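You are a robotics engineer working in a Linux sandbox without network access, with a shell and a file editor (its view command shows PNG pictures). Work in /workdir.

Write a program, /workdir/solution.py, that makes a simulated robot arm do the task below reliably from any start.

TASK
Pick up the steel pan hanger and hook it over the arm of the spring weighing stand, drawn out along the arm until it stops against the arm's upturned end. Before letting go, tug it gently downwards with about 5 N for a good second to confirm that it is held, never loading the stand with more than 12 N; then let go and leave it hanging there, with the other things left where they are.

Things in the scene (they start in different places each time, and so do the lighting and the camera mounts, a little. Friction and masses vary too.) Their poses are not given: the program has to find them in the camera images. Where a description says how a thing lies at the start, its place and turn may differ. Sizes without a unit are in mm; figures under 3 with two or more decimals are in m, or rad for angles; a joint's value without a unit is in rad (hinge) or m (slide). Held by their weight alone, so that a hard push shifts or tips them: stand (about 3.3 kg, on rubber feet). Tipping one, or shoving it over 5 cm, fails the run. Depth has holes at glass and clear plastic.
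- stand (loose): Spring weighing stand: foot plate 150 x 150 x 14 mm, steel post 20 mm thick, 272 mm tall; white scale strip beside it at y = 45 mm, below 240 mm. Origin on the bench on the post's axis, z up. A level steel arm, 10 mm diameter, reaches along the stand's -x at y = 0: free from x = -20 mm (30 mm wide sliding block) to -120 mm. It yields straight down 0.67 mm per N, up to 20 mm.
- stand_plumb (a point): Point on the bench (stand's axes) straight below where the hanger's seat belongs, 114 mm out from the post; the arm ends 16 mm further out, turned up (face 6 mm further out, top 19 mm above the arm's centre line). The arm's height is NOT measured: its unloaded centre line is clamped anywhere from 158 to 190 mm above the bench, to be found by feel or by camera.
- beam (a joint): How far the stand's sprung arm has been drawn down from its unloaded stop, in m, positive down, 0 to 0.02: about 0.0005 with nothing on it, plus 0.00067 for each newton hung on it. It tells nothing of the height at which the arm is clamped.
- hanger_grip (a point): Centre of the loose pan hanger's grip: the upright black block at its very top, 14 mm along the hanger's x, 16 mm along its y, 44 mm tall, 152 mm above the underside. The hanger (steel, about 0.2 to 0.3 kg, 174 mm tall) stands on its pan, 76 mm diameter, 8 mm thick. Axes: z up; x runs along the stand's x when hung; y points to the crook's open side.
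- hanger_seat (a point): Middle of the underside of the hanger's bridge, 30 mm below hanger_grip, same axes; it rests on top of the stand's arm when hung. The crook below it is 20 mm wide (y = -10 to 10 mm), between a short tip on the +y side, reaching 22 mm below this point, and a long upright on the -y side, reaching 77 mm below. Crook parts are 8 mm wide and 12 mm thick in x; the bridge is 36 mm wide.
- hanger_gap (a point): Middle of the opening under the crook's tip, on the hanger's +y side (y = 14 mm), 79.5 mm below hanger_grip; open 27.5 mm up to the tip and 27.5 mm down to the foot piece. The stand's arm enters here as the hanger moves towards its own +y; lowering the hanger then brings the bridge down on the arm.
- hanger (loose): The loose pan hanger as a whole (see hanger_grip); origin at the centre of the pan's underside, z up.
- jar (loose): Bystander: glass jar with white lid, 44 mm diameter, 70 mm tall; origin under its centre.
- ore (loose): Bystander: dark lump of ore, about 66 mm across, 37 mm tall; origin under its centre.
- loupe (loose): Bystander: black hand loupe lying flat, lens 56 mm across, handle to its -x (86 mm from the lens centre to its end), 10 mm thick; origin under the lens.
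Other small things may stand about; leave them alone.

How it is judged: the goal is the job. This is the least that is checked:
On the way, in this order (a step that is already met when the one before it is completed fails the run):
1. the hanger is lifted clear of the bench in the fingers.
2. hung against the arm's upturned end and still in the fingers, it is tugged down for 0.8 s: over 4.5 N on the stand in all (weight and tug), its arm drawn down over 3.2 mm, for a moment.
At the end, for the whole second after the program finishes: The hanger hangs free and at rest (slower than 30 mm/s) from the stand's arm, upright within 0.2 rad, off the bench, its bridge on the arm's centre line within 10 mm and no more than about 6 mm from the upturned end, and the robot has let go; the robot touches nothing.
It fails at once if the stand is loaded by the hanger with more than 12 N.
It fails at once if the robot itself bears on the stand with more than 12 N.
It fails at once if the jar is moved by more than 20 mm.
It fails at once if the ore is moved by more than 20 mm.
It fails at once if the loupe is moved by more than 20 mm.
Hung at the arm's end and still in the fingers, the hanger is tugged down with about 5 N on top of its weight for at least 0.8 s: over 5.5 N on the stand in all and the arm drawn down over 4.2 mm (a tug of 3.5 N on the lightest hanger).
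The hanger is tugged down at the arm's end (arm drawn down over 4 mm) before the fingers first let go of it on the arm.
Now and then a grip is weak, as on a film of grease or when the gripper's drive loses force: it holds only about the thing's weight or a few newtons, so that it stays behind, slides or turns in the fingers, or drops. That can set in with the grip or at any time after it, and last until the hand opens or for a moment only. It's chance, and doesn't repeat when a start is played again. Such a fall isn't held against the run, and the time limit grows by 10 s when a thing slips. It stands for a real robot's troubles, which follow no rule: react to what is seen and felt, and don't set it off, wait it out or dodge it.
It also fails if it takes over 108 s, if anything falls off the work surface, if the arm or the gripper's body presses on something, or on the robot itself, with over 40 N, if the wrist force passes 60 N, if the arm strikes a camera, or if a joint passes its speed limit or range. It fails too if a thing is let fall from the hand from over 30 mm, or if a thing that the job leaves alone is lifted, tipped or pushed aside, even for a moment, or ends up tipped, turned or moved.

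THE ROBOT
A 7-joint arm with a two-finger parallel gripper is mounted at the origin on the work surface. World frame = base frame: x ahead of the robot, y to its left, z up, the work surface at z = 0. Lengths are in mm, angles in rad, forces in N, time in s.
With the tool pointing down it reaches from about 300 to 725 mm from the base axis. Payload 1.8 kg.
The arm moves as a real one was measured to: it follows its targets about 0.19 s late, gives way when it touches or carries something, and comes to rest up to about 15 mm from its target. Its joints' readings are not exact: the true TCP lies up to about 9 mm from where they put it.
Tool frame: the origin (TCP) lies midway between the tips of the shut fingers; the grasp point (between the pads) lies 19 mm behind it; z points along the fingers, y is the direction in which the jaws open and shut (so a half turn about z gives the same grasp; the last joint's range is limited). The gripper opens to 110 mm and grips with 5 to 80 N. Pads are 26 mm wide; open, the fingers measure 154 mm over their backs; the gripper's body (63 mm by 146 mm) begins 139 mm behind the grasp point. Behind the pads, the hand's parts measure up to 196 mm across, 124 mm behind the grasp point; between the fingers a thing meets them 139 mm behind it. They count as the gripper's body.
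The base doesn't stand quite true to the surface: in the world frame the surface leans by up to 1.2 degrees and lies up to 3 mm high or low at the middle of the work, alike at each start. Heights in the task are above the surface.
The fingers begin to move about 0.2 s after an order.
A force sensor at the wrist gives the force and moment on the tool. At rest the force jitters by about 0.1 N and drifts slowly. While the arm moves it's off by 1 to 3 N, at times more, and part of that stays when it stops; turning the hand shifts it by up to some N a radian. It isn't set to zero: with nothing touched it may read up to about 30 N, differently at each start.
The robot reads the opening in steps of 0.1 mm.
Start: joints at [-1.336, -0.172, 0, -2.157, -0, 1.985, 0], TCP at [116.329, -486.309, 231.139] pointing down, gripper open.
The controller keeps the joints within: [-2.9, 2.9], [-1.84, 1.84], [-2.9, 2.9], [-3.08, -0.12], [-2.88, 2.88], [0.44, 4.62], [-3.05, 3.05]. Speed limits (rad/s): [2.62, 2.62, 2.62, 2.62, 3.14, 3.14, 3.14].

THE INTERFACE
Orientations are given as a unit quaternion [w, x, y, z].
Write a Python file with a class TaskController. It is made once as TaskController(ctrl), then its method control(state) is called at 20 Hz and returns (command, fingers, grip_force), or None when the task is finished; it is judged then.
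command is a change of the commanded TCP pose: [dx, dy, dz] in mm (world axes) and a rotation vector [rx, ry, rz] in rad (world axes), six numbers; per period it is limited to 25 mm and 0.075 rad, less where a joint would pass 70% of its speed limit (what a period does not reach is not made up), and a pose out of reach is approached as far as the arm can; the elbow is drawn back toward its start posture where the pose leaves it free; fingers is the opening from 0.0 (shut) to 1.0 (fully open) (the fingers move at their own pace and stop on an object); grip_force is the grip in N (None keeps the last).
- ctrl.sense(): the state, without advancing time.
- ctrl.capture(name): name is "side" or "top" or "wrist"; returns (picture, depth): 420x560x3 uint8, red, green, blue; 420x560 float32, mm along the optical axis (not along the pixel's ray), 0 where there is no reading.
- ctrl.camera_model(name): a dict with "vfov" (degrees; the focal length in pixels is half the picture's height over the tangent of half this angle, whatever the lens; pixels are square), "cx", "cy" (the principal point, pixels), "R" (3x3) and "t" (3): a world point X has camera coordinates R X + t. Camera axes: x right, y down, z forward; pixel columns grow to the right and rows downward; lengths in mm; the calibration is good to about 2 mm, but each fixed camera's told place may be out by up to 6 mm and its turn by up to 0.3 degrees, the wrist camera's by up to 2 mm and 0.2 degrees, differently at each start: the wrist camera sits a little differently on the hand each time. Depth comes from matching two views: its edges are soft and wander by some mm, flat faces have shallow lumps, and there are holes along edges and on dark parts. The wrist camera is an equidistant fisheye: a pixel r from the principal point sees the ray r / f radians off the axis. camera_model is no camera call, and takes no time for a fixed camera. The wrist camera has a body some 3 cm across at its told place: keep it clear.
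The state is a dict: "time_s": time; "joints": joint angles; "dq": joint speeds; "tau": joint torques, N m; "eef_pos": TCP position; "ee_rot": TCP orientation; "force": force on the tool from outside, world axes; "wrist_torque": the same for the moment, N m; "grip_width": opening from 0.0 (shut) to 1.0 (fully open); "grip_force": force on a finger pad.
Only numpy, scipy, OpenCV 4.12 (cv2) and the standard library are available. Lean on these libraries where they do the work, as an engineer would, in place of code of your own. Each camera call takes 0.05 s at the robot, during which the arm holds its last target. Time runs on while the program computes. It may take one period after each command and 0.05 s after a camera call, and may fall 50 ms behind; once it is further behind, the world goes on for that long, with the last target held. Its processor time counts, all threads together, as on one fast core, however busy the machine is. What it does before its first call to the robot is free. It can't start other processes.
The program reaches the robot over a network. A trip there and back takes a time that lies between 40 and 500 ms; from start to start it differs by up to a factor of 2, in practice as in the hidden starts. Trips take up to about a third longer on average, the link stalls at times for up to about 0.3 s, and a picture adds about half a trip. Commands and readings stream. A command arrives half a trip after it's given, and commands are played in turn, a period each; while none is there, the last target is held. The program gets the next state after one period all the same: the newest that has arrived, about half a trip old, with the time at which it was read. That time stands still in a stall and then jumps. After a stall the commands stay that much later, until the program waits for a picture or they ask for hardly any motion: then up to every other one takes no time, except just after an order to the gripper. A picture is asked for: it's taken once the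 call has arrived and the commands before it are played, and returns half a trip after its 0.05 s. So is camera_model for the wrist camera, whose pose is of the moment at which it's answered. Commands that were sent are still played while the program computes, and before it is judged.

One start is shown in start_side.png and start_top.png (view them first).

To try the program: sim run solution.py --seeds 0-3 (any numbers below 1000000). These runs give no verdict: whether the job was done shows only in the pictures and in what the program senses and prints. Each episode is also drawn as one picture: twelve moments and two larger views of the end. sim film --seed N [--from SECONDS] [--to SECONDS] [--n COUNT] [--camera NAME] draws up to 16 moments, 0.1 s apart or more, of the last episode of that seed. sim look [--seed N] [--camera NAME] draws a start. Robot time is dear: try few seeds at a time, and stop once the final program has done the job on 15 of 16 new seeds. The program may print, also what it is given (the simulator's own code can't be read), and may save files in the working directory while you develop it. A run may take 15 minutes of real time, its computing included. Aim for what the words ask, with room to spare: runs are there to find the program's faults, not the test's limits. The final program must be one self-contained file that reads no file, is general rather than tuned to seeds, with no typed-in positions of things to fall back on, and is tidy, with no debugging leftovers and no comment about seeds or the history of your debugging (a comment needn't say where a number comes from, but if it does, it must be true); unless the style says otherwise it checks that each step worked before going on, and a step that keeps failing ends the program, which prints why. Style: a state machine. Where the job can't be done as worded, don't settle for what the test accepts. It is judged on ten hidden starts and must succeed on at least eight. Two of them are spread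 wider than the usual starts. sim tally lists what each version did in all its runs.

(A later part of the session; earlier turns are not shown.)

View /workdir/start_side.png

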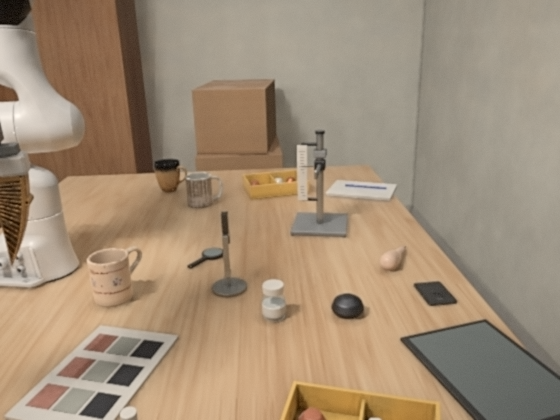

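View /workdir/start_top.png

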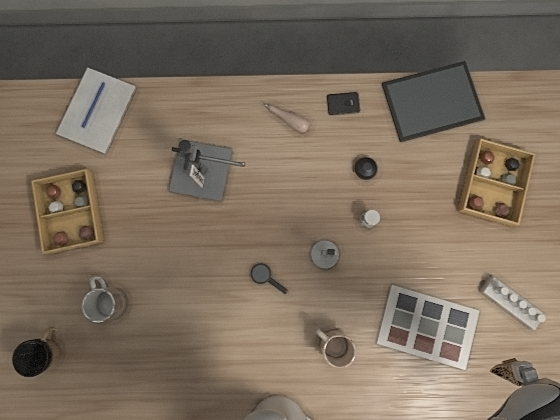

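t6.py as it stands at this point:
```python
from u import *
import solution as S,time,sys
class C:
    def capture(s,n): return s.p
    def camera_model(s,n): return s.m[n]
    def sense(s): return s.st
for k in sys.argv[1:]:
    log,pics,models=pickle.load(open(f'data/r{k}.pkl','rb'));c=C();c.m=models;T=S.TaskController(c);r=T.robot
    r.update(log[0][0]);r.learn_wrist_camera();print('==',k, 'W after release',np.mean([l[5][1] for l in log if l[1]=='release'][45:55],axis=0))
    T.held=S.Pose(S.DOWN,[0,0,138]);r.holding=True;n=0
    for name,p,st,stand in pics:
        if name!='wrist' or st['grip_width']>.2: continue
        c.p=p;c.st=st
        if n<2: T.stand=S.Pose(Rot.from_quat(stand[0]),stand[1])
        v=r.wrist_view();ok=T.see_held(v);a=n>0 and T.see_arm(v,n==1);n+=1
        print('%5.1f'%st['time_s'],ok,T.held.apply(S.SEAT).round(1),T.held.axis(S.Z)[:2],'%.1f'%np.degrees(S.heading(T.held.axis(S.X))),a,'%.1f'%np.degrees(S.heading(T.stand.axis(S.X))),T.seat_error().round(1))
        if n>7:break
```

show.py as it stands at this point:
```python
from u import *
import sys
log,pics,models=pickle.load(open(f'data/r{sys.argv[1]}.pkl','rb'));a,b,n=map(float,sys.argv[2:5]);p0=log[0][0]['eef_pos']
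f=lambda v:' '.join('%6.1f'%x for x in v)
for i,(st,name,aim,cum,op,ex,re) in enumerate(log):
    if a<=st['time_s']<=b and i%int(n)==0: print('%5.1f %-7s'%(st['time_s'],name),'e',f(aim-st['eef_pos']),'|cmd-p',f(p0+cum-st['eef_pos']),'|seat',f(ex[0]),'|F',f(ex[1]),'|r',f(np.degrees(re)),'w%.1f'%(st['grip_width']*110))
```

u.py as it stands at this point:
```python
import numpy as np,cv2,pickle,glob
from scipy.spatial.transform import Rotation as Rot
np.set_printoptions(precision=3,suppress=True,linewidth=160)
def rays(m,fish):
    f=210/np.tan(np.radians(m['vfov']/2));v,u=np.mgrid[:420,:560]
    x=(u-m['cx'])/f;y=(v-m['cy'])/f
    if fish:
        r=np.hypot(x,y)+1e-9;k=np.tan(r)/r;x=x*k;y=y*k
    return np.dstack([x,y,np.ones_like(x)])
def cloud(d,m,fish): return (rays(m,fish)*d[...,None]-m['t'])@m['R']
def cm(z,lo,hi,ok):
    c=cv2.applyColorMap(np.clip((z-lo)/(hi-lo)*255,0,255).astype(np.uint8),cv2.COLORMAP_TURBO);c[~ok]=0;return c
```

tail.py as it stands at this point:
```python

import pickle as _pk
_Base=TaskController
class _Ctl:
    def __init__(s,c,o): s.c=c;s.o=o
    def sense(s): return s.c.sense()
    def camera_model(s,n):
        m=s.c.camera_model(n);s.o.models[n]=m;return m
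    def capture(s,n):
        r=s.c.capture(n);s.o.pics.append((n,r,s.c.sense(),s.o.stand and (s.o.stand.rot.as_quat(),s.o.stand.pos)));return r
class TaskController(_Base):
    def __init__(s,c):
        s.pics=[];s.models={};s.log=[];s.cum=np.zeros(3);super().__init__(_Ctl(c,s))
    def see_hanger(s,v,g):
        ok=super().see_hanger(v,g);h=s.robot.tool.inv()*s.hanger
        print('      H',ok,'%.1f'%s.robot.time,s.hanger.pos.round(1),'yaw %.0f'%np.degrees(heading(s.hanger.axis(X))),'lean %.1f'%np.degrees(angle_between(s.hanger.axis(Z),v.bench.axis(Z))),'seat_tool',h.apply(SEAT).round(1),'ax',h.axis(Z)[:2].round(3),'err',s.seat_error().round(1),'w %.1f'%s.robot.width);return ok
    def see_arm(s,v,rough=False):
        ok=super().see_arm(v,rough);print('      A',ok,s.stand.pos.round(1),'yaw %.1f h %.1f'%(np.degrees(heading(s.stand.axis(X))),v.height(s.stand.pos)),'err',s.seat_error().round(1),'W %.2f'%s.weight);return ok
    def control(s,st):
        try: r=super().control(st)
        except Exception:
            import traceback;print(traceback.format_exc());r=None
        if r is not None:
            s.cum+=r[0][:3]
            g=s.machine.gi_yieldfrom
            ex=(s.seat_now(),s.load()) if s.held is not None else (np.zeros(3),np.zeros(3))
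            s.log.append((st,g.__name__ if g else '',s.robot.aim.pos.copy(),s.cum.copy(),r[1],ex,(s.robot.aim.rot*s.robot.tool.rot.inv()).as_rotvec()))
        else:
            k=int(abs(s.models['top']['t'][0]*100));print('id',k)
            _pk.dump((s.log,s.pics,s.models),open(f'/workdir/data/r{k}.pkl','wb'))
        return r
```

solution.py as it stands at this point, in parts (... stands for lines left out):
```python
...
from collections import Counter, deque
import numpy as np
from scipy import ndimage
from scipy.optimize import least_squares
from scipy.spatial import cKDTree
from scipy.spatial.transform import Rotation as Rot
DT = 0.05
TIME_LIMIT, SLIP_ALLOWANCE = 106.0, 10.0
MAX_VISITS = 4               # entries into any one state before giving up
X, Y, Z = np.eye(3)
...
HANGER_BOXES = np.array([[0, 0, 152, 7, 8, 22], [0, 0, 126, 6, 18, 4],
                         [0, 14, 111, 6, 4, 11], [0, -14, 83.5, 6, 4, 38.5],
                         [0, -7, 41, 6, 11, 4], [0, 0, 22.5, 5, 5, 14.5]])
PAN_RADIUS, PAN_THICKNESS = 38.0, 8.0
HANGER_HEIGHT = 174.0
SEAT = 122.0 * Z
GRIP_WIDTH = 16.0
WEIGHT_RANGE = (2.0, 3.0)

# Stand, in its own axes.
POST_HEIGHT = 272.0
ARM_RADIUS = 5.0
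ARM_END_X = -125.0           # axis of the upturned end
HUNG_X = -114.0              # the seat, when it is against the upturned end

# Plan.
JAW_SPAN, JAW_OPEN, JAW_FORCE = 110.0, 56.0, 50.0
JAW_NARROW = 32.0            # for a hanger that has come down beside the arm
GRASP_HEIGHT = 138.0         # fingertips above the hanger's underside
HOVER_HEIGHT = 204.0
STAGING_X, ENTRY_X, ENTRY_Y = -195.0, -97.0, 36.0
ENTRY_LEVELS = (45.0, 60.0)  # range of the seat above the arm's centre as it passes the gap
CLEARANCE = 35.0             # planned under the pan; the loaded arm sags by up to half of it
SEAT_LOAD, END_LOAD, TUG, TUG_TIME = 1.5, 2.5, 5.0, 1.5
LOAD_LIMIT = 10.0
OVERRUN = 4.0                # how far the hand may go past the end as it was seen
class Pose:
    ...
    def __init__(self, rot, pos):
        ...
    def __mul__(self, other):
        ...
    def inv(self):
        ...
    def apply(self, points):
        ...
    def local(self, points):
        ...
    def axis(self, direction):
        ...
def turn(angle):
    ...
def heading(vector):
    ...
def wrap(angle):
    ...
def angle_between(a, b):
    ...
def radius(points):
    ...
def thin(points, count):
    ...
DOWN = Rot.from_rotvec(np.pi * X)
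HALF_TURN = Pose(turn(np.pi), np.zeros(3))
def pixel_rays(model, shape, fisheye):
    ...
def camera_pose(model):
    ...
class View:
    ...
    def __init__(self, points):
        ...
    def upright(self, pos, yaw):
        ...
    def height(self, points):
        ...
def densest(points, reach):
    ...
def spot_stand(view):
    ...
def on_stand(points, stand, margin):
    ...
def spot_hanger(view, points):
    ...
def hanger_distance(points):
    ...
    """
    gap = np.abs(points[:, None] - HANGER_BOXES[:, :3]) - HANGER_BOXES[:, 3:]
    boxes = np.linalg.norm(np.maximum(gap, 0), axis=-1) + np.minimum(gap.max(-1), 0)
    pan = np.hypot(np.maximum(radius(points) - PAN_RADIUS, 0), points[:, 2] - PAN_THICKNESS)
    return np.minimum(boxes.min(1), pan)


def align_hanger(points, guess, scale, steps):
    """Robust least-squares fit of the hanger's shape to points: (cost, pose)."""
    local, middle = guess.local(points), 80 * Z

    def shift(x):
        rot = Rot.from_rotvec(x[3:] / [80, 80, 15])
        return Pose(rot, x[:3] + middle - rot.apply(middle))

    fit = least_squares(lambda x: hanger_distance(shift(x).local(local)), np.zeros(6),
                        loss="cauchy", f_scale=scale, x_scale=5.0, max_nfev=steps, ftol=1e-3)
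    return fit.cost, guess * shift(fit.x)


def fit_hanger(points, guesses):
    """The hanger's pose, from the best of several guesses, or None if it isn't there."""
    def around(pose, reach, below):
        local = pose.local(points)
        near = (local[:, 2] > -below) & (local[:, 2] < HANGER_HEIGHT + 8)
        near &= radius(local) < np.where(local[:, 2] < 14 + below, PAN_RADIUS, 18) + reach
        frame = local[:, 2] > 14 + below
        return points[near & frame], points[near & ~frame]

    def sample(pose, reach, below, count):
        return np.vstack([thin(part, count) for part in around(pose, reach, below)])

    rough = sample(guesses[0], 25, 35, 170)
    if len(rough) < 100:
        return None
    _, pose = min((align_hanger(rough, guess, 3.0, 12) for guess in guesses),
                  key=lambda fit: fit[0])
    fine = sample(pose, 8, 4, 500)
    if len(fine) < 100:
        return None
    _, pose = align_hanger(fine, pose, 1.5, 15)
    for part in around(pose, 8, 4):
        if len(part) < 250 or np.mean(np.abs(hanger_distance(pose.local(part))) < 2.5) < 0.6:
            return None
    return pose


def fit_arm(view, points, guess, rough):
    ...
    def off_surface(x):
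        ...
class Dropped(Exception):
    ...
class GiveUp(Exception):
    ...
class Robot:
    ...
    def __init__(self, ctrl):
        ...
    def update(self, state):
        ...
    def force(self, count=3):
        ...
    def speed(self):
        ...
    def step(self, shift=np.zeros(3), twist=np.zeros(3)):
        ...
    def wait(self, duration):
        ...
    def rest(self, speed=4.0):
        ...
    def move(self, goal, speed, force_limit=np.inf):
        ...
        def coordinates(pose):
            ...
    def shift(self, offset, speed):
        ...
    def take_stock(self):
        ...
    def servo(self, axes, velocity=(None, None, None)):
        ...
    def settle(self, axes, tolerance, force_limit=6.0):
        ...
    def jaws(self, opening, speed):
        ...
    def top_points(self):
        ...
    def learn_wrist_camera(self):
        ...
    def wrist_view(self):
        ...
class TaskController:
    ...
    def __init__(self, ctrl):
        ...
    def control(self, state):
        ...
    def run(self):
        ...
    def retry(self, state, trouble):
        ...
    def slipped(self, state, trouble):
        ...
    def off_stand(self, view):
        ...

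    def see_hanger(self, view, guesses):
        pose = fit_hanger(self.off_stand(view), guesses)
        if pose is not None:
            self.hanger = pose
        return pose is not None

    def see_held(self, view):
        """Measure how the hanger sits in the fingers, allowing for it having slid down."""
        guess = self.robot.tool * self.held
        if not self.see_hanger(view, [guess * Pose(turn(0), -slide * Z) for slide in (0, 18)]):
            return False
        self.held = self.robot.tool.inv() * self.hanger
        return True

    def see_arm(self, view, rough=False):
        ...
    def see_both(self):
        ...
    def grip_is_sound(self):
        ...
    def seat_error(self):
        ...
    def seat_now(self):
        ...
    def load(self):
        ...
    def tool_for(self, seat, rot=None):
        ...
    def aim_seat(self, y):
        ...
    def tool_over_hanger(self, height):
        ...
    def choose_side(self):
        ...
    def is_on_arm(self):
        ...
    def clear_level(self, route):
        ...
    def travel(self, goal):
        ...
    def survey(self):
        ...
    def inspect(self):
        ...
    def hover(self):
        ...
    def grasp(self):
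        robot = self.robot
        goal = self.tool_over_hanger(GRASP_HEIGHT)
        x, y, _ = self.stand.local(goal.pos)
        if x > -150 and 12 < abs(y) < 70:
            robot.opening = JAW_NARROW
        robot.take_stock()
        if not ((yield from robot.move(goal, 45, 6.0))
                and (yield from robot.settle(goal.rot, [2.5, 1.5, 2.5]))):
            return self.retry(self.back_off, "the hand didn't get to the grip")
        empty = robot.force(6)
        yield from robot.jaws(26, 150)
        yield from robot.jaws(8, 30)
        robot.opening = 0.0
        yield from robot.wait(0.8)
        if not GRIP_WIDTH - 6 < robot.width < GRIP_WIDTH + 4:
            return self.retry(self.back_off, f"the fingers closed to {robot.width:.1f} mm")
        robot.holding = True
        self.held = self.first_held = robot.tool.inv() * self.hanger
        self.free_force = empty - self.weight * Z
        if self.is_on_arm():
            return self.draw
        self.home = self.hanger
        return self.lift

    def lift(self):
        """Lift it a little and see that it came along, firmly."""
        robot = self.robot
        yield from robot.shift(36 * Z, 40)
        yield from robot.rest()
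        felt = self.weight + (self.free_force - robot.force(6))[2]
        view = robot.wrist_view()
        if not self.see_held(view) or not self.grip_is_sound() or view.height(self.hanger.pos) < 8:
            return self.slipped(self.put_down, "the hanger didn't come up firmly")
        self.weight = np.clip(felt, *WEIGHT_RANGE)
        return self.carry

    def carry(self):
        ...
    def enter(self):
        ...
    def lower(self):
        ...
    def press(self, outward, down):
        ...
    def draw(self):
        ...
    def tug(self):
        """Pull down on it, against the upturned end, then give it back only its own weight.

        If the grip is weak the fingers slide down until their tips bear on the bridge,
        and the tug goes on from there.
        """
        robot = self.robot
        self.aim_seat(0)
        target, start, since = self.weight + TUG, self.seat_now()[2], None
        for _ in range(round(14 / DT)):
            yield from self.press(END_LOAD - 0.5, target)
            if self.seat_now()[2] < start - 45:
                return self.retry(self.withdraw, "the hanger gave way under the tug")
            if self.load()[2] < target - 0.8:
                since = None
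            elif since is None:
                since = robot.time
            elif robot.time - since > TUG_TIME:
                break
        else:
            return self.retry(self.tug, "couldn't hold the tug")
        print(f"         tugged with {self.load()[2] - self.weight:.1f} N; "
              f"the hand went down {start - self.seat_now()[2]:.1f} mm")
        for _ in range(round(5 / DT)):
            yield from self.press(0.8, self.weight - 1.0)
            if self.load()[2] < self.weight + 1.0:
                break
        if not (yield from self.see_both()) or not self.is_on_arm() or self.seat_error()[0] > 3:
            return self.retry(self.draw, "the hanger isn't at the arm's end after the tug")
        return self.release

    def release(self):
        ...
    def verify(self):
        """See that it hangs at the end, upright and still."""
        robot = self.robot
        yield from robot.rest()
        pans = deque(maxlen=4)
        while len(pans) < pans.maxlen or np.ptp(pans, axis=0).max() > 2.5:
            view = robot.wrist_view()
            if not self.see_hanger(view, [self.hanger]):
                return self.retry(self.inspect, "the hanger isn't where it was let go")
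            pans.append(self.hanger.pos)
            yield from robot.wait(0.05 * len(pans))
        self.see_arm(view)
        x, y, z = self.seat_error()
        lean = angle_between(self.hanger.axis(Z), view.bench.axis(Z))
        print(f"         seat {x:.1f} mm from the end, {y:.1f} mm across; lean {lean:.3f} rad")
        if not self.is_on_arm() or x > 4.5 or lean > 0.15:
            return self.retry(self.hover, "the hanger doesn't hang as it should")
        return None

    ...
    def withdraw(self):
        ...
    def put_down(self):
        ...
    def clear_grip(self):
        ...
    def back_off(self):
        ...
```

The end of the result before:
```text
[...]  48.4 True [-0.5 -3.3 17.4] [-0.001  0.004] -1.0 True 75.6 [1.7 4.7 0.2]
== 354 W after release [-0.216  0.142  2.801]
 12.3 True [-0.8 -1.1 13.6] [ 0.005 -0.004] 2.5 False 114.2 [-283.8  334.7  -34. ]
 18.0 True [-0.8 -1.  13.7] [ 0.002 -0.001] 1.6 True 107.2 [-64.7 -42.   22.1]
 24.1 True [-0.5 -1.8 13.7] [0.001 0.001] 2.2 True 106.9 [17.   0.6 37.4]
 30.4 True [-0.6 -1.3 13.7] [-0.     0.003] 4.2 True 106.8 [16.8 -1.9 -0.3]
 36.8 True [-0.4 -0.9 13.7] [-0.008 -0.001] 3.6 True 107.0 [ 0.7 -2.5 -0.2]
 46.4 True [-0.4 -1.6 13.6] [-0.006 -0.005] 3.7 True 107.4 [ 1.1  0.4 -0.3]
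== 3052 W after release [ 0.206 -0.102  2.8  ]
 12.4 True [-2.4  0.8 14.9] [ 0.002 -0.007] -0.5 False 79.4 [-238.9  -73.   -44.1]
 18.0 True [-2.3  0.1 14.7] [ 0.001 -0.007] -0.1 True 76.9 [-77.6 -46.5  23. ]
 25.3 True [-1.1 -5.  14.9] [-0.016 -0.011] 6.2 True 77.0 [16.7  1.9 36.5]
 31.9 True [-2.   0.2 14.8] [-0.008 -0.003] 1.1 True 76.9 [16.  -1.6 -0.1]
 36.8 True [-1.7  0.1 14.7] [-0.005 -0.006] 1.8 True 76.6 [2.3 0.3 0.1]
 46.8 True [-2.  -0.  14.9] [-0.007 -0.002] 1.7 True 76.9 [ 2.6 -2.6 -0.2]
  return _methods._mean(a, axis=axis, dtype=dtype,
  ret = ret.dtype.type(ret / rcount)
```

```bash
cd /workdir; python3 - <<'E'
exec(open('ed.py').read())
between("def align_hanger","    def around(",'''def align_hanger(points, guess, freedom, scale, steps):
    """Robust least-squares fit of the hanger's shape to points: (cost, pose)."""
    local, middle = guess.local(points), 80 * Z

    def shift(free_values):
        x = free_values @ freedom
        rot = Rot.from_rotvec(x[3:] / [80, 80, 15])
        return Pose(rot, x[:3] + middle - rot.apply(middle))

    fit = least_squares(lambda x: hanger_distance(shift(x).local(local)), np.zeros(len(freedom)),
                        loss="cauchy", f_scale=scale, x_scale=5.0, max_nfev=steps, ftol=1e-3)
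    return fit.cost, guess * shift(fit.x)


def fit_hanger(points, guesses, freedom):
    """The hanger's pose, from the best of several guesses, or None if it isn't there."""
''')
rep("align_hanger(rough, guess, 3.0, 12)","align_hanger(rough, guess, freedom, 3.0, 12)")
rep("align_hanger(fine, pose, 1.5, 15)","align_hanger(fine, pose, freedom, 1.5, 20)")
rep("WEIGHT_RANGE = (2.0, 3.0)\n","""WEIGHT_RANGE = (2.0, 3.0)
# The ways it can move (shifts along x, y, z, then turns about them): loose, and between the pads.
LOOSE = np.eye(6)
PINCHED = LOOSE[[0, 2, 4]]
""")
rep('''guesses):
        pose = fit_hanger(self.off_stand(view), guesses)''','''guesses, freedom=LOOSE):
        pose = fit_hanger(self.off_stand(view), guesses, freedom)''')
between("    def see_held","        self.held = self.robot.tool.inv()",'''    def see_held(self, view, freedom=PINCHED):
        """Measure how the hanger sits in the fingers, allowing for it having slid down."""
        guess = self.robot.tool * self.held
        guesses = [Pose(guess.rot, guess.apply(-slide * Z)) for slide in (0, 18)]
        if not self.see_hanger(view, guesses, freedom):
            return False
''')
rep("        if not self.see_held(view) or not self.grip_is_sound() or view.height(self.hanger.pos) < 8:\n","        if not (self.see_held(view, LOOSE) and self.grip_is_sound()\n                and view.height(self.hanger.pos) > 8):\n")
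rep("        self.held = self.first_held = robot.tool.inv() * self.hanger\n","""        # The pads have centred it and squared it up.
        self.held = self.first_held = Pose(DOWN * turn(0 if self.side > 0 else np.pi),
                                           robot.tool.local(self.hanger.pos) * (X + Z))
""")
rep('''            yield from self.press(0.8, self.weight - 1.0)
            if self.load()[2] < self.weight + 1.0:
                break
''','''            eased = self.load()[2] < self.weight + 1.0
            if eased and abs(self.seat_now()[1]) < 1.5:
                break
            yield from self.press(0.8, self.weight if eased else self.weight - 1.0)
''')
rep("range(round(5 / DT))","range(round(6 / DT))")
rep("x > 4.5 or","x > 3.5 or")
save()
E
sed -i 's/def see_hanger(s,v,g):/def see_hanger(s,v,g,*a):/; s/super().see_hanger(v,g)/super().see_hanger(v,g,*a)/' tail.py
OMP_NUM_THREADS=1 python3 t6.py 1116 3052 2>/dev/null; cat solution.py tail.py > dev.py; sim run dev.py --seeds 5,7,8,9,10,11,12,13 > o.txt;  grep -v -e ' H True' -e ' A True' o.txt | cut -c1-170
```

```text
== 1116 W after release nan
 15.2 True [-2.3 -0.  17.4] [ 0.005 -0.   ] 0.0 False 88.1 [-357.1   96.1  -25.6]
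 20.5 True [-2.2 -0.  17.5] [ 0.002 -0.   ] -0.0 True 83.8 [-82.8 -39.3  59.8]
 25.5 True [-2.3 -0.  17.3] [ 0.001 -0.   ] 0.0 True 84.5 [15.9 -3.  48.5]
 31.4 True [-2.1 -0.  17.3] [ 0.003 -0.   ] 0.0 True 84.1 [14.8 -5.2 -0.2]
 32.5 True [-2.2 -0.  17.3] [ 0.002 -0.   ] 0.0 True 83.7 [14.7 -5.6 -0.3]
 44.0 True [-2.3 -0.  17.4] [ 0.006 -0.   ] 0.0 True 84.0 [-84.7 -47.6  47.2]
 49.0 True [-2.  -0.  17.5] [ 0.003 -0.   ] -0.0 True 83.8 [ 24.7 -14.4  39.4]
 54.6 True [-1.9 -0.  17.4] [ 0.002 -0.   ] -0.0 True 83.6 [24.2 -5.6 -0.5]
== 3052 W after release [ 0.206 -0.102  2.8  ]
 12.4 True [-2.4  0.  14.8] [ 0.001 -0.   ] -0.0 False 79.4 [-238.5  -73.8  -44.1]
 18.0 True [-2.3  0.  14.8] [-0. -0.] -0.0 True 76.9 [-77.6 -46.4  22.9]
 25.3 True [-2.1  0.  14.8] [-0.006 -0.   ] -0.0 True 77.1 [15.7 -3.  36.5]
 31.9 True [-2.1  0.  14.8] [-0.005 -0.   ] -0.0 True 77.0 [15.9 -1.4 -0. ]
 36.8 True [-1.7  0.  14.7] [-0.005 -0.   ] -0.0 True 76.6 [2.3 0.5 0.1]
 46.8 True [-2.2  0.  14.8] [-0.004 -0.   ] -0.0 True 76.9 [ 2.5 -2.6 -0.1]
seed 5: ran (57.75 s, 0.49 s of it while the program computed)
  peaks (forces smoothed over 0.04 s; joint_speed as a share of its limit): {'wrist_N': 5.09, 'joint_speed': 0.45}
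  printed:
      0.0 s  survey
      0.0 s  inspect
      4.7 s  hover
      7.2 s  grasp
     13.2 s  lift
     15.3 s  carry
     20.6 s  enter
     25.9 s  lower
     32.3 s  draw
     38.0 s  tug
             tugged with 4.8 N; the hand went down 5.1 mm
     49.0 s  release
     52.8 s  verify
             seat -1.9 mm from the end, 0.2 mm across; lean 0.011 rad
    done: the hanger hangs at the arm's end
    id 1116
seed 7: ran (56.0 s, 0.56 s of it while the program computed)
  peaks (forces smoothed over 0.04 s; joint_speed as a share of its limit): {'wrist_N': 5.62, 'joint_speed': 0.32}
  printed:
      0.0 s  survey
      0.0 s  inspect
      4.3 s  hover
      6.6 s  grasp
     12.7 s  lift
     14.9 s  carry
     19.6 s  enter
     24.8 s  lower
     30.5 s  draw
     35.4 s  tug
             tugged with 5.0 N; the hand went down 5.2 mm
     47.8 s  release
     51.6 s  verify
             seat -2.0 mm from the end, 0.0 mm across; lean 0.019 rad
    done: the hanger hangs at the arm's end
    id 1078
seed 8: ran (59.12 s, 0.32 s of it while the program computed)
  peaks (forces smoothed over 0.04 s; joint_speed as a share of its limit): {'wrist_N': 4.65, 'joint_speed': 0.36}
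  printed:
      0.0 s  survey
      0.0 s  inspect
      4.9 s  hover
      8.4 s  grasp
     14.7 s  lift
     16.9 s  carry
     22.3 s  enter
     27.3 s  lower
     34.2 s  draw
     39.6 s  tug
             tugged with 4.5 N; the hand went down 4.0 mm
     50.5 s  release
     54.2 s  verify
             seat -1.8 mm from the end, -0.8 mm across; lean 0.011 rad
    done: the hanger hangs at the arm's end
    id 4638
seed 9: ran (55.58 s, 0.34 s of it while the program computed)
  peaks (forces smoothed over 0.04 s; joint_speed as a share of its limit): {'wrist_N': 5.94, 'joint_speed': 0.31}
  printed:
      0.0 s  survey
      0.0 s  inspect
      4.7 s  hover
      7.1 s  grasp
     13.2 s  lift
     15.3 s  carry
     19.6 s  enter
     25.2 s  lower
     30.0 s  draw
     35.5 s  tug
             tugged with 4.9 N; the hand went down 5.1 mm
     47.1 s  release
     50.9 s  verify
             seat -1.7 mm from the end, -0.2 mm across; lean 0.014 rad
    done: the hanger hangs at the arm's end
    id 147
seed 10: ran (53.98 s, 0.39 s of it while the program computed)
  peaks (forces smoothed over 0.04 s; joint_speed as a share of its limit): {'wrist_N': 5.58, 'joint_speed': 0.38}
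  printed:
      0.0 s  survey
      0.0 s  inspect
      4.3 s  hover
      6.9 s  grasp
     12.9 s  lift
     15.0 s  carry
     19.4 s  enter
     24.0 s  lower
     29.5 s  draw
     34.8 s  tug
             tugged with 5.2 N; the hand went down 5.2 mm
     45.7 s  release
     49.5 s  verify
             seat -1.4 mm from the end, -0.5 mm across; lean 0.010 rad
    done: the hanger hangs at the arm's end
    id 3677
seed 11: ran (61.11 s, 0.37 s of it while the program computed)
  peaks (forces smoothed over 0.04 s; joint_speed as a share of its limit): {'wrist_N': 5.98, 'joint_speed': 0.46}
  printed:
      0.0 s  survey
      0.0 s  inspect
      4.8 s  hover
      8.2 s  grasp
     14.2 s  lift
     16.5 s  carry
     22.5 s  enter
     29.1 s  lower
     34.8 s  draw
     40.8 s  tug
             tugged with 5.1 N; the hand went down 5.5 mm
     52.5 s  release
     56.3 s  verify
             seat -1.5 mm from the end, 1.8 mm across; lean 0.019 rad
    done: the hanger hangs at the arm's end
    id 571
seed 12: ran (51.55 s, 0.3 s of it while the program computed)
  peaks (forces smoothed over 0.04 s; joint_speed as a share of its limit): {'wrist_N': 5.09, 'joint_speed': 0.32}
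  printed:
      0.0 s  survey
      0.0 s  inspect
      4.5 s  hover
      7.2 s  grasp
     13.0 s  lift
     14.9 s  carry
     19.3 s  enter
     24.0 s  lower
     28.7 s  draw
     33.4 s  tug
             tugged with 5.3 N; the hand went down 5.2 mm
     43.7 s  release
     47.5 s  verify
             seat -2.1 mm from the end, -2.0 mm across; lean 0.011 rad
    done: the hanger hangs at the arm's end
    id 2035
seed 13: ran (56.36 s, 0.48 s of it while the program computed)
  peaks (forces smoothed over 0.04 s; joint_speed as a share of its limit): {'wrist_N': 5.52, 'joint_speed': 0.38}
  printed:
      0.0 s  survey
      0.0 s  inspect
      5.2 s  hover
      7.6 s  grasp
     13.5 s  lift
     15.8 s  carry
     20.3 s  enter
     26.0 s  lower
     32.4 s  draw
     37.4 s  tug
             tugged with 4.9 N; the hand went down 5.0 mm
     48.2 s  release
     52.0 s  verify
             seat -1.5 mm from the end, -0.6 mm across; lean 0.008 rad
    done: the hanger hangs at the arm's end
    id 71
seed 5 drawn, picture: /workdir/pics/film_22_5.png
seed 7 drawn, picture: /workdir/pics/film_22_7.png
seed 8 drawn, picture: /workdir/pics/film_22_8.png
seed 9 drawn, picture: /workdir/pics/film_22_9.png
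seed 10 drawn, picture: /workdir/pics/film_22_10.png
seed 11 drawn, picture: /workdir/pics/film_22_11.png
seed 12 drawn, picture: /workdir/pics/film_22_12.png
seed 13 drawn, picture: /workdir/pics/film_22_13.png
8 run
```

```bash
cd /workdir; grep -A45 "^seed 8:" o.txt | cut -c1-170 | head -42; python3 show.py 4638 27 56 7; python3 - <<'E'
from u import *
for k in [1116,1078,4638,147,3677,571,2035,71]:
    log,pics,models=pickle.load(open(f'data/r{k}.pkl','rb'))
    F=np.array([l[5][1] for l in log]);n=np.array([l[1] for l in log]);S=np.array([l[5][0] for l in log]);t=np.array([l[0]['time_s'] for l in log])
    print(k,'rel',F[n=='release'][45:55].mean(0),'max',{s:np.linalg.norm(F[n==s],axis=1).max().round(1) for s in ('enter','lower','draw','tug')},'ylow',S[n=='lower'][:,1].min().round(1),S[n=='lower'][:,1].max().round(1),'zmin',S[n=='tug'][:,2].min().round(1),'zrel',S[n=='release'][0,2].round(1),'t>6',((n=='tug')&(F[:,2]>6)).sum()*.05, 'minFx',F[(n=='tug')&(F[:,2]>6),0].min().round(1))
E
```

```text
seed 8: ran (59.12 s, 0.32 s of it while the program computed)
  peaks (forces smoothed over 0.04 s; joint_speed as a share of its limit): {'wrist_N': 4.65, 'joint_speed': 0.36}
  printed:
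      0.0 s  survey
      0.0 s  inspect
          H True 4.9 [ 461.7 -170.5    0.5] yaw 94 lean 0.4 seat_tool [ 42.6 -99.6 111.8] ax [ 0.004 -0.012] err [-269.6  258.4  -61. ] w 56.0
      4.9 s  hover
          H True 8.4 [ 466.  -173.5    3. ] yaw 98 lean 0.3 seat_tool [-10.    7.4  79. ] ax [ 0.028 -0.019] err [-271.8  256.4  -58.6] w 56.0
      8.4 s  grasp
     14.7 s  lift
          H True 16.9 [ 468.9 -171.5   32.1] yaw 97 lean 1.7 seat_tool [ 3.6 -0.6 18.1] ax [-0.003 -0.005] err [-268.9  255.8  -29.7] w 13.6
     16.9 s  carry
          H True 22.3 [684.   95.8 116.6] yaw 109 lean 0.8 seat_tool [ 3.3 -0.6 18.3] ax [-0.008 -0.005] err [-83.7 -31.4  52.9] w 13.6
          A True [600.5 276.8 187.7] yaw 101.9 h 185.7 err [-80.4 -41.9  41.2] W 2.14
     22.3 s  enter
          H True 27.3 [617.1 175.7 130.4] yaw 102 lean 2.0 seat_tool [ 3.7 -0.6 18.2] ax [-0.014 -0.006] err [13.5  2.2 57.8] w 13.6
          A True [600.7 276.9 190.9] yaw 101.8 h 185.7 err [13.7  2.  55. ] W 2.14
     27.3 s  lower
          H True 34.2 [625.6 178.2  73.3] yaw 102 lean 0.1 seat_tool [ 3.5 -0.6 18.2] ax [-0.014 -0.006] err [13.9 -1.6 -2.2] w 13.6
          A True [600.2 276.8 189. ] yaw 101.7 h 183.8 err [13.9 -2.3 -0.3] W 2.14
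     34.2 s  draw
          H True 39.6 [623.1 166.7  74. ] yaw 102 lean 0.7 seat_tool [ 3.8 -0.6 18.2] ax [-0.016 -0.006] err [1.9 2.  0.4] w 13.6
          A True [599.9 276.7 189.5] yaw 101.8 h 184.7 err [ 1.9  1.9 -0.1] W 2.14
     39.6 s  tug
             tugged with 4.5 N; the hand went down 4.0 mm
          H True 50.5 [626.3 166.   74.3] yaw 102 lean 0.2 seat_tool [ 3.6 -0.6 18.2] ax [-0.011 -0.006] err [ 0.2 -0.2 -0. ] w 13.6
          A True [599.8 278.7 189.6] yaw 101.6 h 184.6 err [ 0.2 -0.3 -0.1] W 2.14
     50.5 s  release
     54.2 s  verify
          H True 55.5 [626.3 163.7  73.6] yaw 102 lean 0.5 seat_tool [ 6.9  5.4 86.5] ax [-0.016  0.004] err [-1.9 -1.1 -0.8] w 56.0
          H True 56.0 [626.5 163.3  73.7] yaw 101 lean 0.5 seat_tool [ 6.9  5.3 86.4] ax [-0.013  0.003] err [-1.9 -1.  -0.7] w 56.0
          H True 56.7 [626.3 163.7  73.6] yaw 103 lean 0.5 seat_tool [ 6.8  5.4 86.5] ax [-0.017  0.004] err [-1.9 -1.1 -0.8] w 56.0
          H True 57.3 [626.1 163.5  73.6] yaw 103 lean 0.6 seat_tool [ 7.   5.4 86.5] ax [-0.015  0.006] err [-1.8 -1.2 -0.8] w 56.0
          A True [600.4 278.8 188.9] yaw 101.5 h 184.1 err [-1.8 -0.8 -0.2] W 2.14
             seat -1.8 mm from the end, -0.8 mm across; lean 0.011 rad
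    done: the hanger hangs at the arm's end
    id 4638
seed 9: ran (55.58 s, 0.34 s of it while the program computed)
  peaks (forces smoothed over 0.04 s; joint_speed as a share of its limit): {'wrist_N': 5.94, 'joint_speed': 0.31}
  printed:
      0.0 s  survey
      0.0 s  inspect
 27.4 lower   e    0.0   -0.0    0.0 |cmd-p   -3.3    3.3    4.5 |seat -100.3    2.0   60.0 |F    0.0    0.0    0.1 |r    1.0   -1.5    0.2 w13.6
 27.7 lower   e   -0.0    0.0   -0.0 |cmd-p   -3.3    3.2   -0.1 |seat -100.3    2.0   59.9 |F   -0.1    0.2   -0.1 |r    1.0   -1.5    0.2 w13.6
 28.1 lower   e   -1.2   -0.4   -0.0 |cmd-p   -5.1    2.6   -1.0 |seat -100.0    0.7   56.3 |F   -0.1    0.2    0.1 |r    0.8   -1.1    0.2 w13.6
 28.4 lower   e   -0.9   -0.4   -0.0 |cmd-p   -5.9    2.3   -0.8 |seat -100.0    0.8   51.5 |F   -0.2    0.1   -0.1 |r    0.6   -0.8    0.3 w13.6
 28.8 lower   e    0.2   -0.1    0.0 |cmd-p   -5.1    2.4   -1.2 |seat -100.0    1.8   47.4 |F   -0.1    0.2    0.1 |r    0.4   -0.5    0.4 w13.6
 29.1 lower   e    1.3    0.2    0.0 |cmd-p   -3.3    2.8   -1.0 |seat -100.0    2.9   42.7 |F   -0.3    0.2    0.2 |r    0.2   -0.3    0.4 w13.6
 29.5 lower   e    1.6    0.2    0.0 |cmd-p   -1.8    3.1   -0.9 |seat -100.0    3.1   38.1 |F   -0.2    0.2   -0.1 |r    0.1   -0.1    0.5 w13.6
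 29.8 lower   e    1.3    0.3    0.0 |cmd-p   -0.8    3.4   -1.3 |seat -100.1    2.8   34.0 |F   -0.2    0.3    0.1 |r    0.1   -0.0    0.5 w13.6
 30.2 lower   e    1.0    0.3    0.0 |cmd-p    0.0    3.6   -2.1 |seat -100.1    2.5   30.2 |F   -0.2    0.2    0.4 |r    0.0    0.0    0.5 w13.6
 30.5 lower   e    1.0    0.4    0.0 |cmd-p    1.0    4.0   -3.3 |seat -100.2    2.5   26.9 |F   -0.1    0.1    0.2 |r    0.0    0.1    0.5 w13.6
 30.9 lower   e    1.2    0.4    0.0 |cmd-p    2.3    4.3   -4.1 |seat -100.2    2.7   23.2 |F   -0.3   -0.0   -0.1 |r   -0.0    0.1    0.5 w13.6
 31.2 lower   e    2.9    0.8    0.1 |cmd-p    4.4    4.8   -5.1 |seat -100.3    3.0   19.7 |F   -0.1    0.1    0.1 |r   -0.0    0.1    0.5 w13.6
 31.6 lower   e    2.0    0.5    0.0 |cmd-p    5.2    4.9   -5.0 |seat -100.2    2.0   15.3 |F   -0.3   -0.1    0.1 |r   -0.0    0.1    0.5 w13.6
 31.9 lower   e    0.4    0.1    0.0 |cmd-p    4.4    4.8   -2.9 |seat -100.1    0.4   10.5 |F   -0.2   -0.0    0.2 |r   -0.0    0.1    0.3 w13.6
 32.3 lower   e   -0.8   -0.2   -0.0 |cmd-p    3.0    4.5   -0.9 |seat -100.1   -0.8    6.8 |F   -0.2    0.2    0.2 |r   -0.0    0.0    0.2 w13.6
 32.6 lower   e   -1.3   -0.3   -0.0 |cmd-p    1.4    4.1   -0.9 |seat -100.0   -1.4    5.0 |F   -0.2    0.6    0.3 |r   -0.0    0.0    0.1 w13.6
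 33.0 lower   e   -1.5   -0.4   -0.0 |cmd-p   -0.0    3.7   -2.2 |seat -100.0   -1.6    4.5 |F   -0.4    0.6    0.8 |r   -0.0    0.1    0.1 w13.6
 33.3 lower   e   -1.5   -0.4    0.4 |cmd-p   -0.6    3.6   -2.0 |seat -100.0   -1.6    3.6 |F   -0.4    0.7    2.0 |r   -0.0    0.1    0.0 w13.6
 33.7 lower   e   -1.5   -0.4    1.2 |cmd-p   -0.6    3.6   -1.3 |seat  -99.9   -1.6    2.8 |F   -0.4    0.8    3.0 |r   -0.0    0.1    0.0 w13.6
 34.5 draw    e   -2.2   -0.5   -0.1 |cmd-p   -1.6    0.9   -0.3 |seat -100.1   -2.3    4.7 |F   -0.4    0.8    3.1 |r   -0.0    0.1    0.0 w13.6
 34.9 draw    e   -2.3   -0.5   -0.1 |cmd-p   -2.8   -1.7    0.6 |seat -100.3   -2.4    4.7 |F    0.0    0.7    3.1 |r   -0.1    0.1   -0.0 w13.6
 35.2 draw    e   -2.8   -0.6   -0.1 |cmd-p   -4.8   -3.3    1.4 |seat -101.5   -2.9    4.8 |F    0.3    0.2    2.9 |r   -0.1    0.1   -0.0 w13.6
 35.5 draw    e   -2.7   -0.6   -0.1 |cmd-p   -6.4   -4.2    2.2 |seat -103.4   -2.8    4.8 |F    0.2   -0.1    2.9 |r   -0.1    0.1   -0.0 w13.6
 35.9 draw    e   -1.2   -0.2   -0.0 |cmd-p   -6.3   -4.1    2.5 |seat -106.0   -1.3    5.2 |F    0.2   -0.3    2.4 |r   -0.0    0.1   -0.0 w13.6
 36.2 draw    e    0.5    0.1    0.0 |cmd-p   -4.7   -4.0    2.7 |seat -108.2    0.5    5.3 |F    0.2   -0.0    2.0 |r    0.0    0.0   -0.0 w13.6
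 36.6 draw    e    1.8    0.4    0.0 |cmd-p   -2.3   -3.8    2.9 |seat -110.4    1.9    5.5 |F    0.1    0.1    1.7 |r    0.1   -0.0   -0.0 w13.6
 37.0 draw    e    2.0    0.4    0.0 |cmd-p   -0.5   -4.3    3.1 |seat -111.9    2.0    5.5 |F    0.5    0.2    1.9 |r    0.1   -0.0   -0.1 w13.6
 37.3 draw    e    2.0    0.4    0.0 |cmd-p    1.3   -5.7    3.5 |seat -112.1    2.0    5.4 |F    1.0    0.2    2.0 |r   -0.1   -0.1   -0.1 w13.6
 37.7 draw    e    2.0    0.4    0.0 |cmd-p    3.0   -6.6    3.7 |seat -112.2    2.1    5.4 |F    1.6    0.2    1.8 |r   -0.3   -0.1   -0.1 w13.6
 38.0 draw    e    2.0    0.4    0.0 |cmd-p    4.6   -7.2    3.9 |seat -112.3    2.1    5.4 |F    2.2    0.4    1.7 |r   -0.4   -0.2   -0.1 w13.6
 38.3 draw    e    2.0    0.4    0.0 |cmd-p    6.2   -7.6    4.1 |seat -112.3    2.1    5.4 |F    2.4    0.4    1.7 |r   -0.4   -0.2   -0.1 w13.6
 38.7 draw    e    2.0    0.4    0.0 |cmd-p    6.9   -7.7    4.2 |seat -112.4    2.0    5.4 |F    2.6    0.5    1.7 |r   -0.4   -0.2   -0.1 w13.6
 39.1 draw    e    1.9    0.4    0.0 |cmd-p    6.8   -7.7    4.2 |seat -112.4    2.0    5.4 |F    2.8    0.4    1.8 |r   -0.4   -0.2   -0.1 w13.6
 39.8 tug     e    1.8    0.4    0.0 |cmd-p    8.2   -6.8    1.7 |seat -114.0    1.9    4.9 |F    2.8    0.4    1.8 |r   -0.4   -0.2   -0.1 w13.6
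 40.2 tug     e    1.8    0.4    0.0 |cmd-p    9.3   -6.0   -0.3 |seat -114.0    1.9    4.9 |F    2.8    0.6    1.8 |r   -0.4   -0.2   -0.1 w13.6
 40.6 tug     e    1.8    0.4    0.0 |cmd-p   10.5   -5.2   -2.8 |seat -114.0    1.8    4.9 |F    2.8    0.6    1.7 |r   -0.4   -0.2   -0.1 w13.6
 40.9 tug     e    1.6    0.3    0.0 |cmd-p   11.7   -4.5   -4.5 |seat -114.0    1.7    4.2 |F    2.4    0.9    2.5 |r   -0.4   -0.2   -0.1 w13.6
 41.3 tug     e    1.3    0.3    0.0 |cmd-p   12.6   -4.0   -6.0 |seat -113.9    1.4    3.3 |F    2.5    1.4    3.4 |r   -0.4   -0.2   -0.1 w13.6
 41.6 tug     e    0.4    0.1    0.0 |cmd-p   12.4   -3.9   -7.1 |seat -113.8    0.5    2.5 |F    2.1    1.5    4.4 |r   -0.4   -0.1   -0.1 w13.6
 42.0 tug     e   -0.5   -0.1   -0.0 |cmd-p   11.4   -4.1   -7.7 |seat -113.7   -0.5    1.8 |F    1.9    1.6    5.3 |r   -0.5    0.0   -0.1 w13.6
 42.3 tug     e   -1.0   -0.2   -0.0 |cmd-p   10.3   -4.6   -8.1 |seat -113.7   -1.0    1.3 |F    1.7    1.6    6.0 |r   -0.5    0.1   -0.1 w13.6
 42.7 tug     e   -1.0   -0.2   -0.0 |cmd-p    9.5   -5.1   -8.4 |seat -113.7   -1.1    1.1 |F    1.5    1.7    6.3 |r   -0.5    0.0   -0.1 w13.6
 43.0 tug     e   -1.0   -0.2   -0.0 |cmd-p    8.7   -5.6   -8.7 |seat -113.7   -1.0    0.9 |F    1.6    1.5    6.6 |r   -0.5    0.0   -0.1 w13.6
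 43.4 tug     e   -1.0   -0.2   -0.0 |cmd-p    7.9   -6.1   -9.0 |seat -113.7   -1.0    0.9 |F    1.5    1.6    6.5 |r   -0.5    0.0   -0.1 w13.6
 43.7 tug     e   -0.9   -0.2   -0.0 |cmd-p    7.2   -6.8   -9.4 |seat -113.7   -1.0    0.9 |F    1.4    1.5    6.5 |r   -0.5    0.0   -0.1 w13.6
 44.1 tug     e   -1.0   -0.2   -0.0 |cmd-p    6.4   -7.4   -9.8 |seat -113.6   -1.0    0.9 |F    1.3    1.4    6.7 |r   -0.5    0.0   -0.1 w13.6
 44.4 tug     e   -0.9   -0.2   -0.0 |cmd-p    5.5   -7.6   -8.1 |seat -113.6   -1.0    0.8 |F    1.2    1.4    6.7 |r   -0.5    0.0   -0.1 w13.6
 44.8 tug     e   -0.9   -0.2   -0.0 |cmd-p    4.6   -7.5   -5.7 |seat -113.6   -1.0    0.8 |F    1.2    1.2    6.7 |r   -0.4    0.0   -0.2 w13.6
 45.1 tug     e   -0.9   -0.2   -0.0 |cmd-p    3.6   -7.3   -3.2 |seat -113.6   -1.0    0.8 |F    1.1    1.5    6.7 |r   -0.3    0.1   -0.3 w13.6
 45.5 tug     e   -1.0   -0.2   -0.0 |cmd-p    2.6   -7.4   -0.8 |seat -113.6   -1.0    0.9 |F    1.0    1.5    6.7 |r   -0.1    0.1   -0.4 w13.6
 45.8 tug     e   -1.0   -0.2   -0.0 |cmd-p    1.6   -7.4    1.4 |seat -113.6   -1.1    1.0 |F    1.0    1.3    6.7 |r   -0.1    0.1   -0.5 w13.6
 46.2 tug     e   -1.2   -0.2   -0.0 |cmd-p    0.3   -7.7    3.1 |seat -113.6   -1.2    1.8 |F    0.8    1.2    5.7 |r   -0.0    0.2   -0.5 w13.6
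 46.5 tug     e   -1.3   -0.3   -0.0 |cmd-p   -1.0   -8.0    4.7 |seat -113.5   -1.4    2.5 |F    0.7    1.1    4.6 |r   -0.0    0.3   -0.4 w13.6
 46.9 tug     e   -1.5   -0.3   -0.0 |cmd-p   -2.4   -8.2    5.9 |seat -113.5   -1.6    3.1 |F    0.8    0.9    4.1 |r   -0.0    0.4   -0.3 w13.6
 47.2 tug     e   -1.6   -0.3   -0.0 |cmd-p   -3.9   -8.5    6.6 |seat -113.5   -1.7    3.8 |F    0.8    0.7    3.3 |r   -0.1    0.4   -0.2 w13.6
 47.6 tug     e   -1.7   -0.4   -0.0 |cmd-p   -5.3   -8.8    6.6 |seat -113.5   -1.9    4.3 |F    0.8    0.5    2.6 |r   -0.1    0.5   -0.1 w13.6
 47.9 tug     e   -1.8   -0.4   -0.0 |cmd-p   -6.7   -9.2    6.4 |seat -113.5   -1.9    4.6 |F    0.8    0.6    2.2 |r   -0.1    0.5   -0.1 w13.6
 48.3 tug     e   -1.7   -0.4   -0.0 |cmd-p   -8.0   -9.5    6.2 |seat -113.5   -1.9    4.7 |F    0.9    0.6    2.0 |r   -0.1    0.5   -0.0 w13.6
 48.6 tug     e   -1.6   -0.3   -0.0 |cmd-p   -9.3   -9.6    6.0 |seat -113.5   -1.8    4.8 |F    1.0    0.2    1.8 |r   -0.1    0.5   -0.0 w13.6
 49.0 tug     e   -1.6   -0.3   -0.0 |cmd-p  -10.5   -9.9    5.6 |seat -113.5   -1.7    4.9 |F    0.7   -0.1    1.7 |r   -0.1    0.5   -0.0 w13.6
 49.3 tug     e   -1.4   -0.3   -0.0 |cmd-p  -11.5  -10.2    5.3 |seat -113.5   -1.6    4.9 |F    0.7   -0.4    1.7 |r   -0.1    0.5   -0.0 w13.6
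 49.7 tug     e   -0.6   -0.1   -0.0 |cmd-p  -10.9  -10.0    5.3 |seat -113.5   -0.7    4.9 |F    0.9   -0.6    1.6 |r   -0.0    0.3   -0.0 w13.6
 50.6 release e   -0.2    0.0   -0.0 |cmd-p  -10.5   -9.9    5.3 |seat -113.8   -0.3    4.9 |F    0.9   -0.6    1.8 |r   -0.0    0.3   -0.0 w13.6
 50.9 release e   -0.2    0.0   -0.0 |cmd-p  -10.5   -9.9    5.3 |seat -113.8   -0.3    4.9 |F    0.9   -0.5    1.8 |r   -0.0    0.3   -0.0 w13.6
 51.3 release e    0.0    0.1   -0.0 |cmd-p  -10.3   -9.8    5.3 |seat -113.8   -0.1    4.9 |F    0.6   -0.5    1.7 |r    0.0    0.2   -0.0 w14.8
 51.6 release e    0.3    1.0   -0.2 |cmd-p  -10.0   -9.0    5.1 |seat -114.6    0.4    5.1 |F    0.1   -0.3    2.0 |r    0.1    0.2   -0.0 w16.6
 52.0 release e    0.6    2.1   -1.3 |cmd-p   -9.7   -7.8    4.0 |seat -115.8    0.9    6.2 |F   -0.2   -0.1    2.5 |r    0.2    0.2   -0.0 w18.6
 52.3 release e    0.7    2.2   -1.3 |cmd-p   -9.7   -7.7    4.0 |seat -115.8    1.0    6.1 |F   -0.4   -0.1    2.5 |r    0.2    0.2   -0.0 w20.5
 52.7 release e    0.7    2.2   -1.3 |cmd-p   -9.7   -7.7    4.0 |seat -115.9    1.0    6.1 |F   -0.3   -0.2    2.4 |r    0.2    0.2   -0.0 w22.8
 53.0 release e    0.7    2.2   -1.3 |cmd-p   -9.6   -7.7    4.0 |seat -115.9    1.0    6.2 |F   -0.2   -0.2    2.5 |r    0.2    0.2   -0.0 w44.8
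 53.4 release e    0.7    2.2    6.8 |cmd-p   -9.6   -7.7   12.1 |seat -115.8    1.0    6.1 |F   -0.2   -0.2    2.4 |r    0.2    0.2   -0.0 w56.0
 53.7 release e    1.1    2.3   36.0 |cmd-p   -9.2   -7.6   41.3 |seat -115.9    1.4    6.5 |F   -0.3   -0.1    2.3 |r    0.3    0.2   -0.0 w56.0
 54.0 release e    5.1    3.7   46.6 |cmd-p   -5.2   -6.3   51.9 |seat -116.6    5.3   21.4 |F   -0.5    0.1    1.9 |r    0.3   -0.0    0.1 w56.0
 54.4 verify  e    6.0    4.4   13.2 |cmd-p   -4.3   -5.5   18.5 |seat -117.7    5.5   57.8 |F   -0.1    0.1    2.7 |r    0.3    0.2    0.2 w56.0
 54.8 verify  e    5.2    4.4   -1.5 |cmd-p   -5.1   -5.6    3.8 |seat -118.0    4.3   72.4 |F   -0.3   -0.1    2.5 |r    0.3    0.3    0.3 w56.0
1116 rel [-0.066  0.23   2.819] max {'enter': np.float64(3.1), 'lower': np.float64(2.2), 'draw': np.float64(3.5), 'tug': np.float64(8.0)} ylow -5.2 3.7 zmin -0.3 zrel 4.7 t>6 4.15 minFx 0.7
1078 rel [-0.058 -0.371  2.319] max {'enter': np.float64(2.5), 'lower': np.float64(2.2), 'draw': np.float64(3.1), 'tug': np.float64(7.9)} ylow -3.3 0.8 zmin -0.4 zrel 4.6 t>6 6.300000000000001 minFx 0.9
4638 rel [-0.235 -0.165  2.49 ] max {'enter': np.float64(1.0), 'lower': np.float64(3.2), 'draw': np.float64(3.3), 'tug': np.float64(7.1)} ylow -1.6 3.2 zmin 0.8 zrel 4.9 t>6 3.8000000000000003 minFx 0.8
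147 rel [0.115 0.027 2.84 ] max {'enter': np.float64(1.7), 'lower': np.float64(2.6), 'draw': np.float64(4.3), 'tug': np.float64(8.5)} ylow -5.5 3.0 zmin 0.1 zrel 5.1 t>6 4.1000000000000005 minFx 1.5
3677 rel [-0.072  0.12   2.667] max {'enter': np.float64(1.9), 'lower': np.float64(2.3), 'draw': np.float64(4.2), 'tug': np.float64(8.1)} ylow -0.2 2.8 zmin -0.7 zrel 4.5 t>6 3.6500000000000004 minFx 1.1
571 rel [-0.05  -0.054  2.587] max {'enter': np.float64(2.2), 'lower': np.float64(2.4), 'draw': np.float64(3.7), 'tug': np.float64(8.2)} ylow -6.9 4.2 zmin -1.0 zrel 4.5 t>6 6.8500000000000005 minFx 0.1
2035 rel [-0.123 -0.07   2.736] max {'enter': np.float64(1.3), 'lower': np.float64(2.5), 'draw': np.float64(3.3), 'tug': np.float64(8.2)} ylow -5.2 0.7 zmin -0.4 zrel 4.7 t>6 5.95 minFx 0.3
71 rel [-0.121  0.152  2.842] max {'enter': np.float64(2.3), 'lower': np.float64(2.8), 'draw': np.float64(3.6), 'tug': np.float64(8.2)} ylow -7.9 3.6 zmin -0.0 zrel 4.9 t>6 4.800000000000001 minFx 0.7
```

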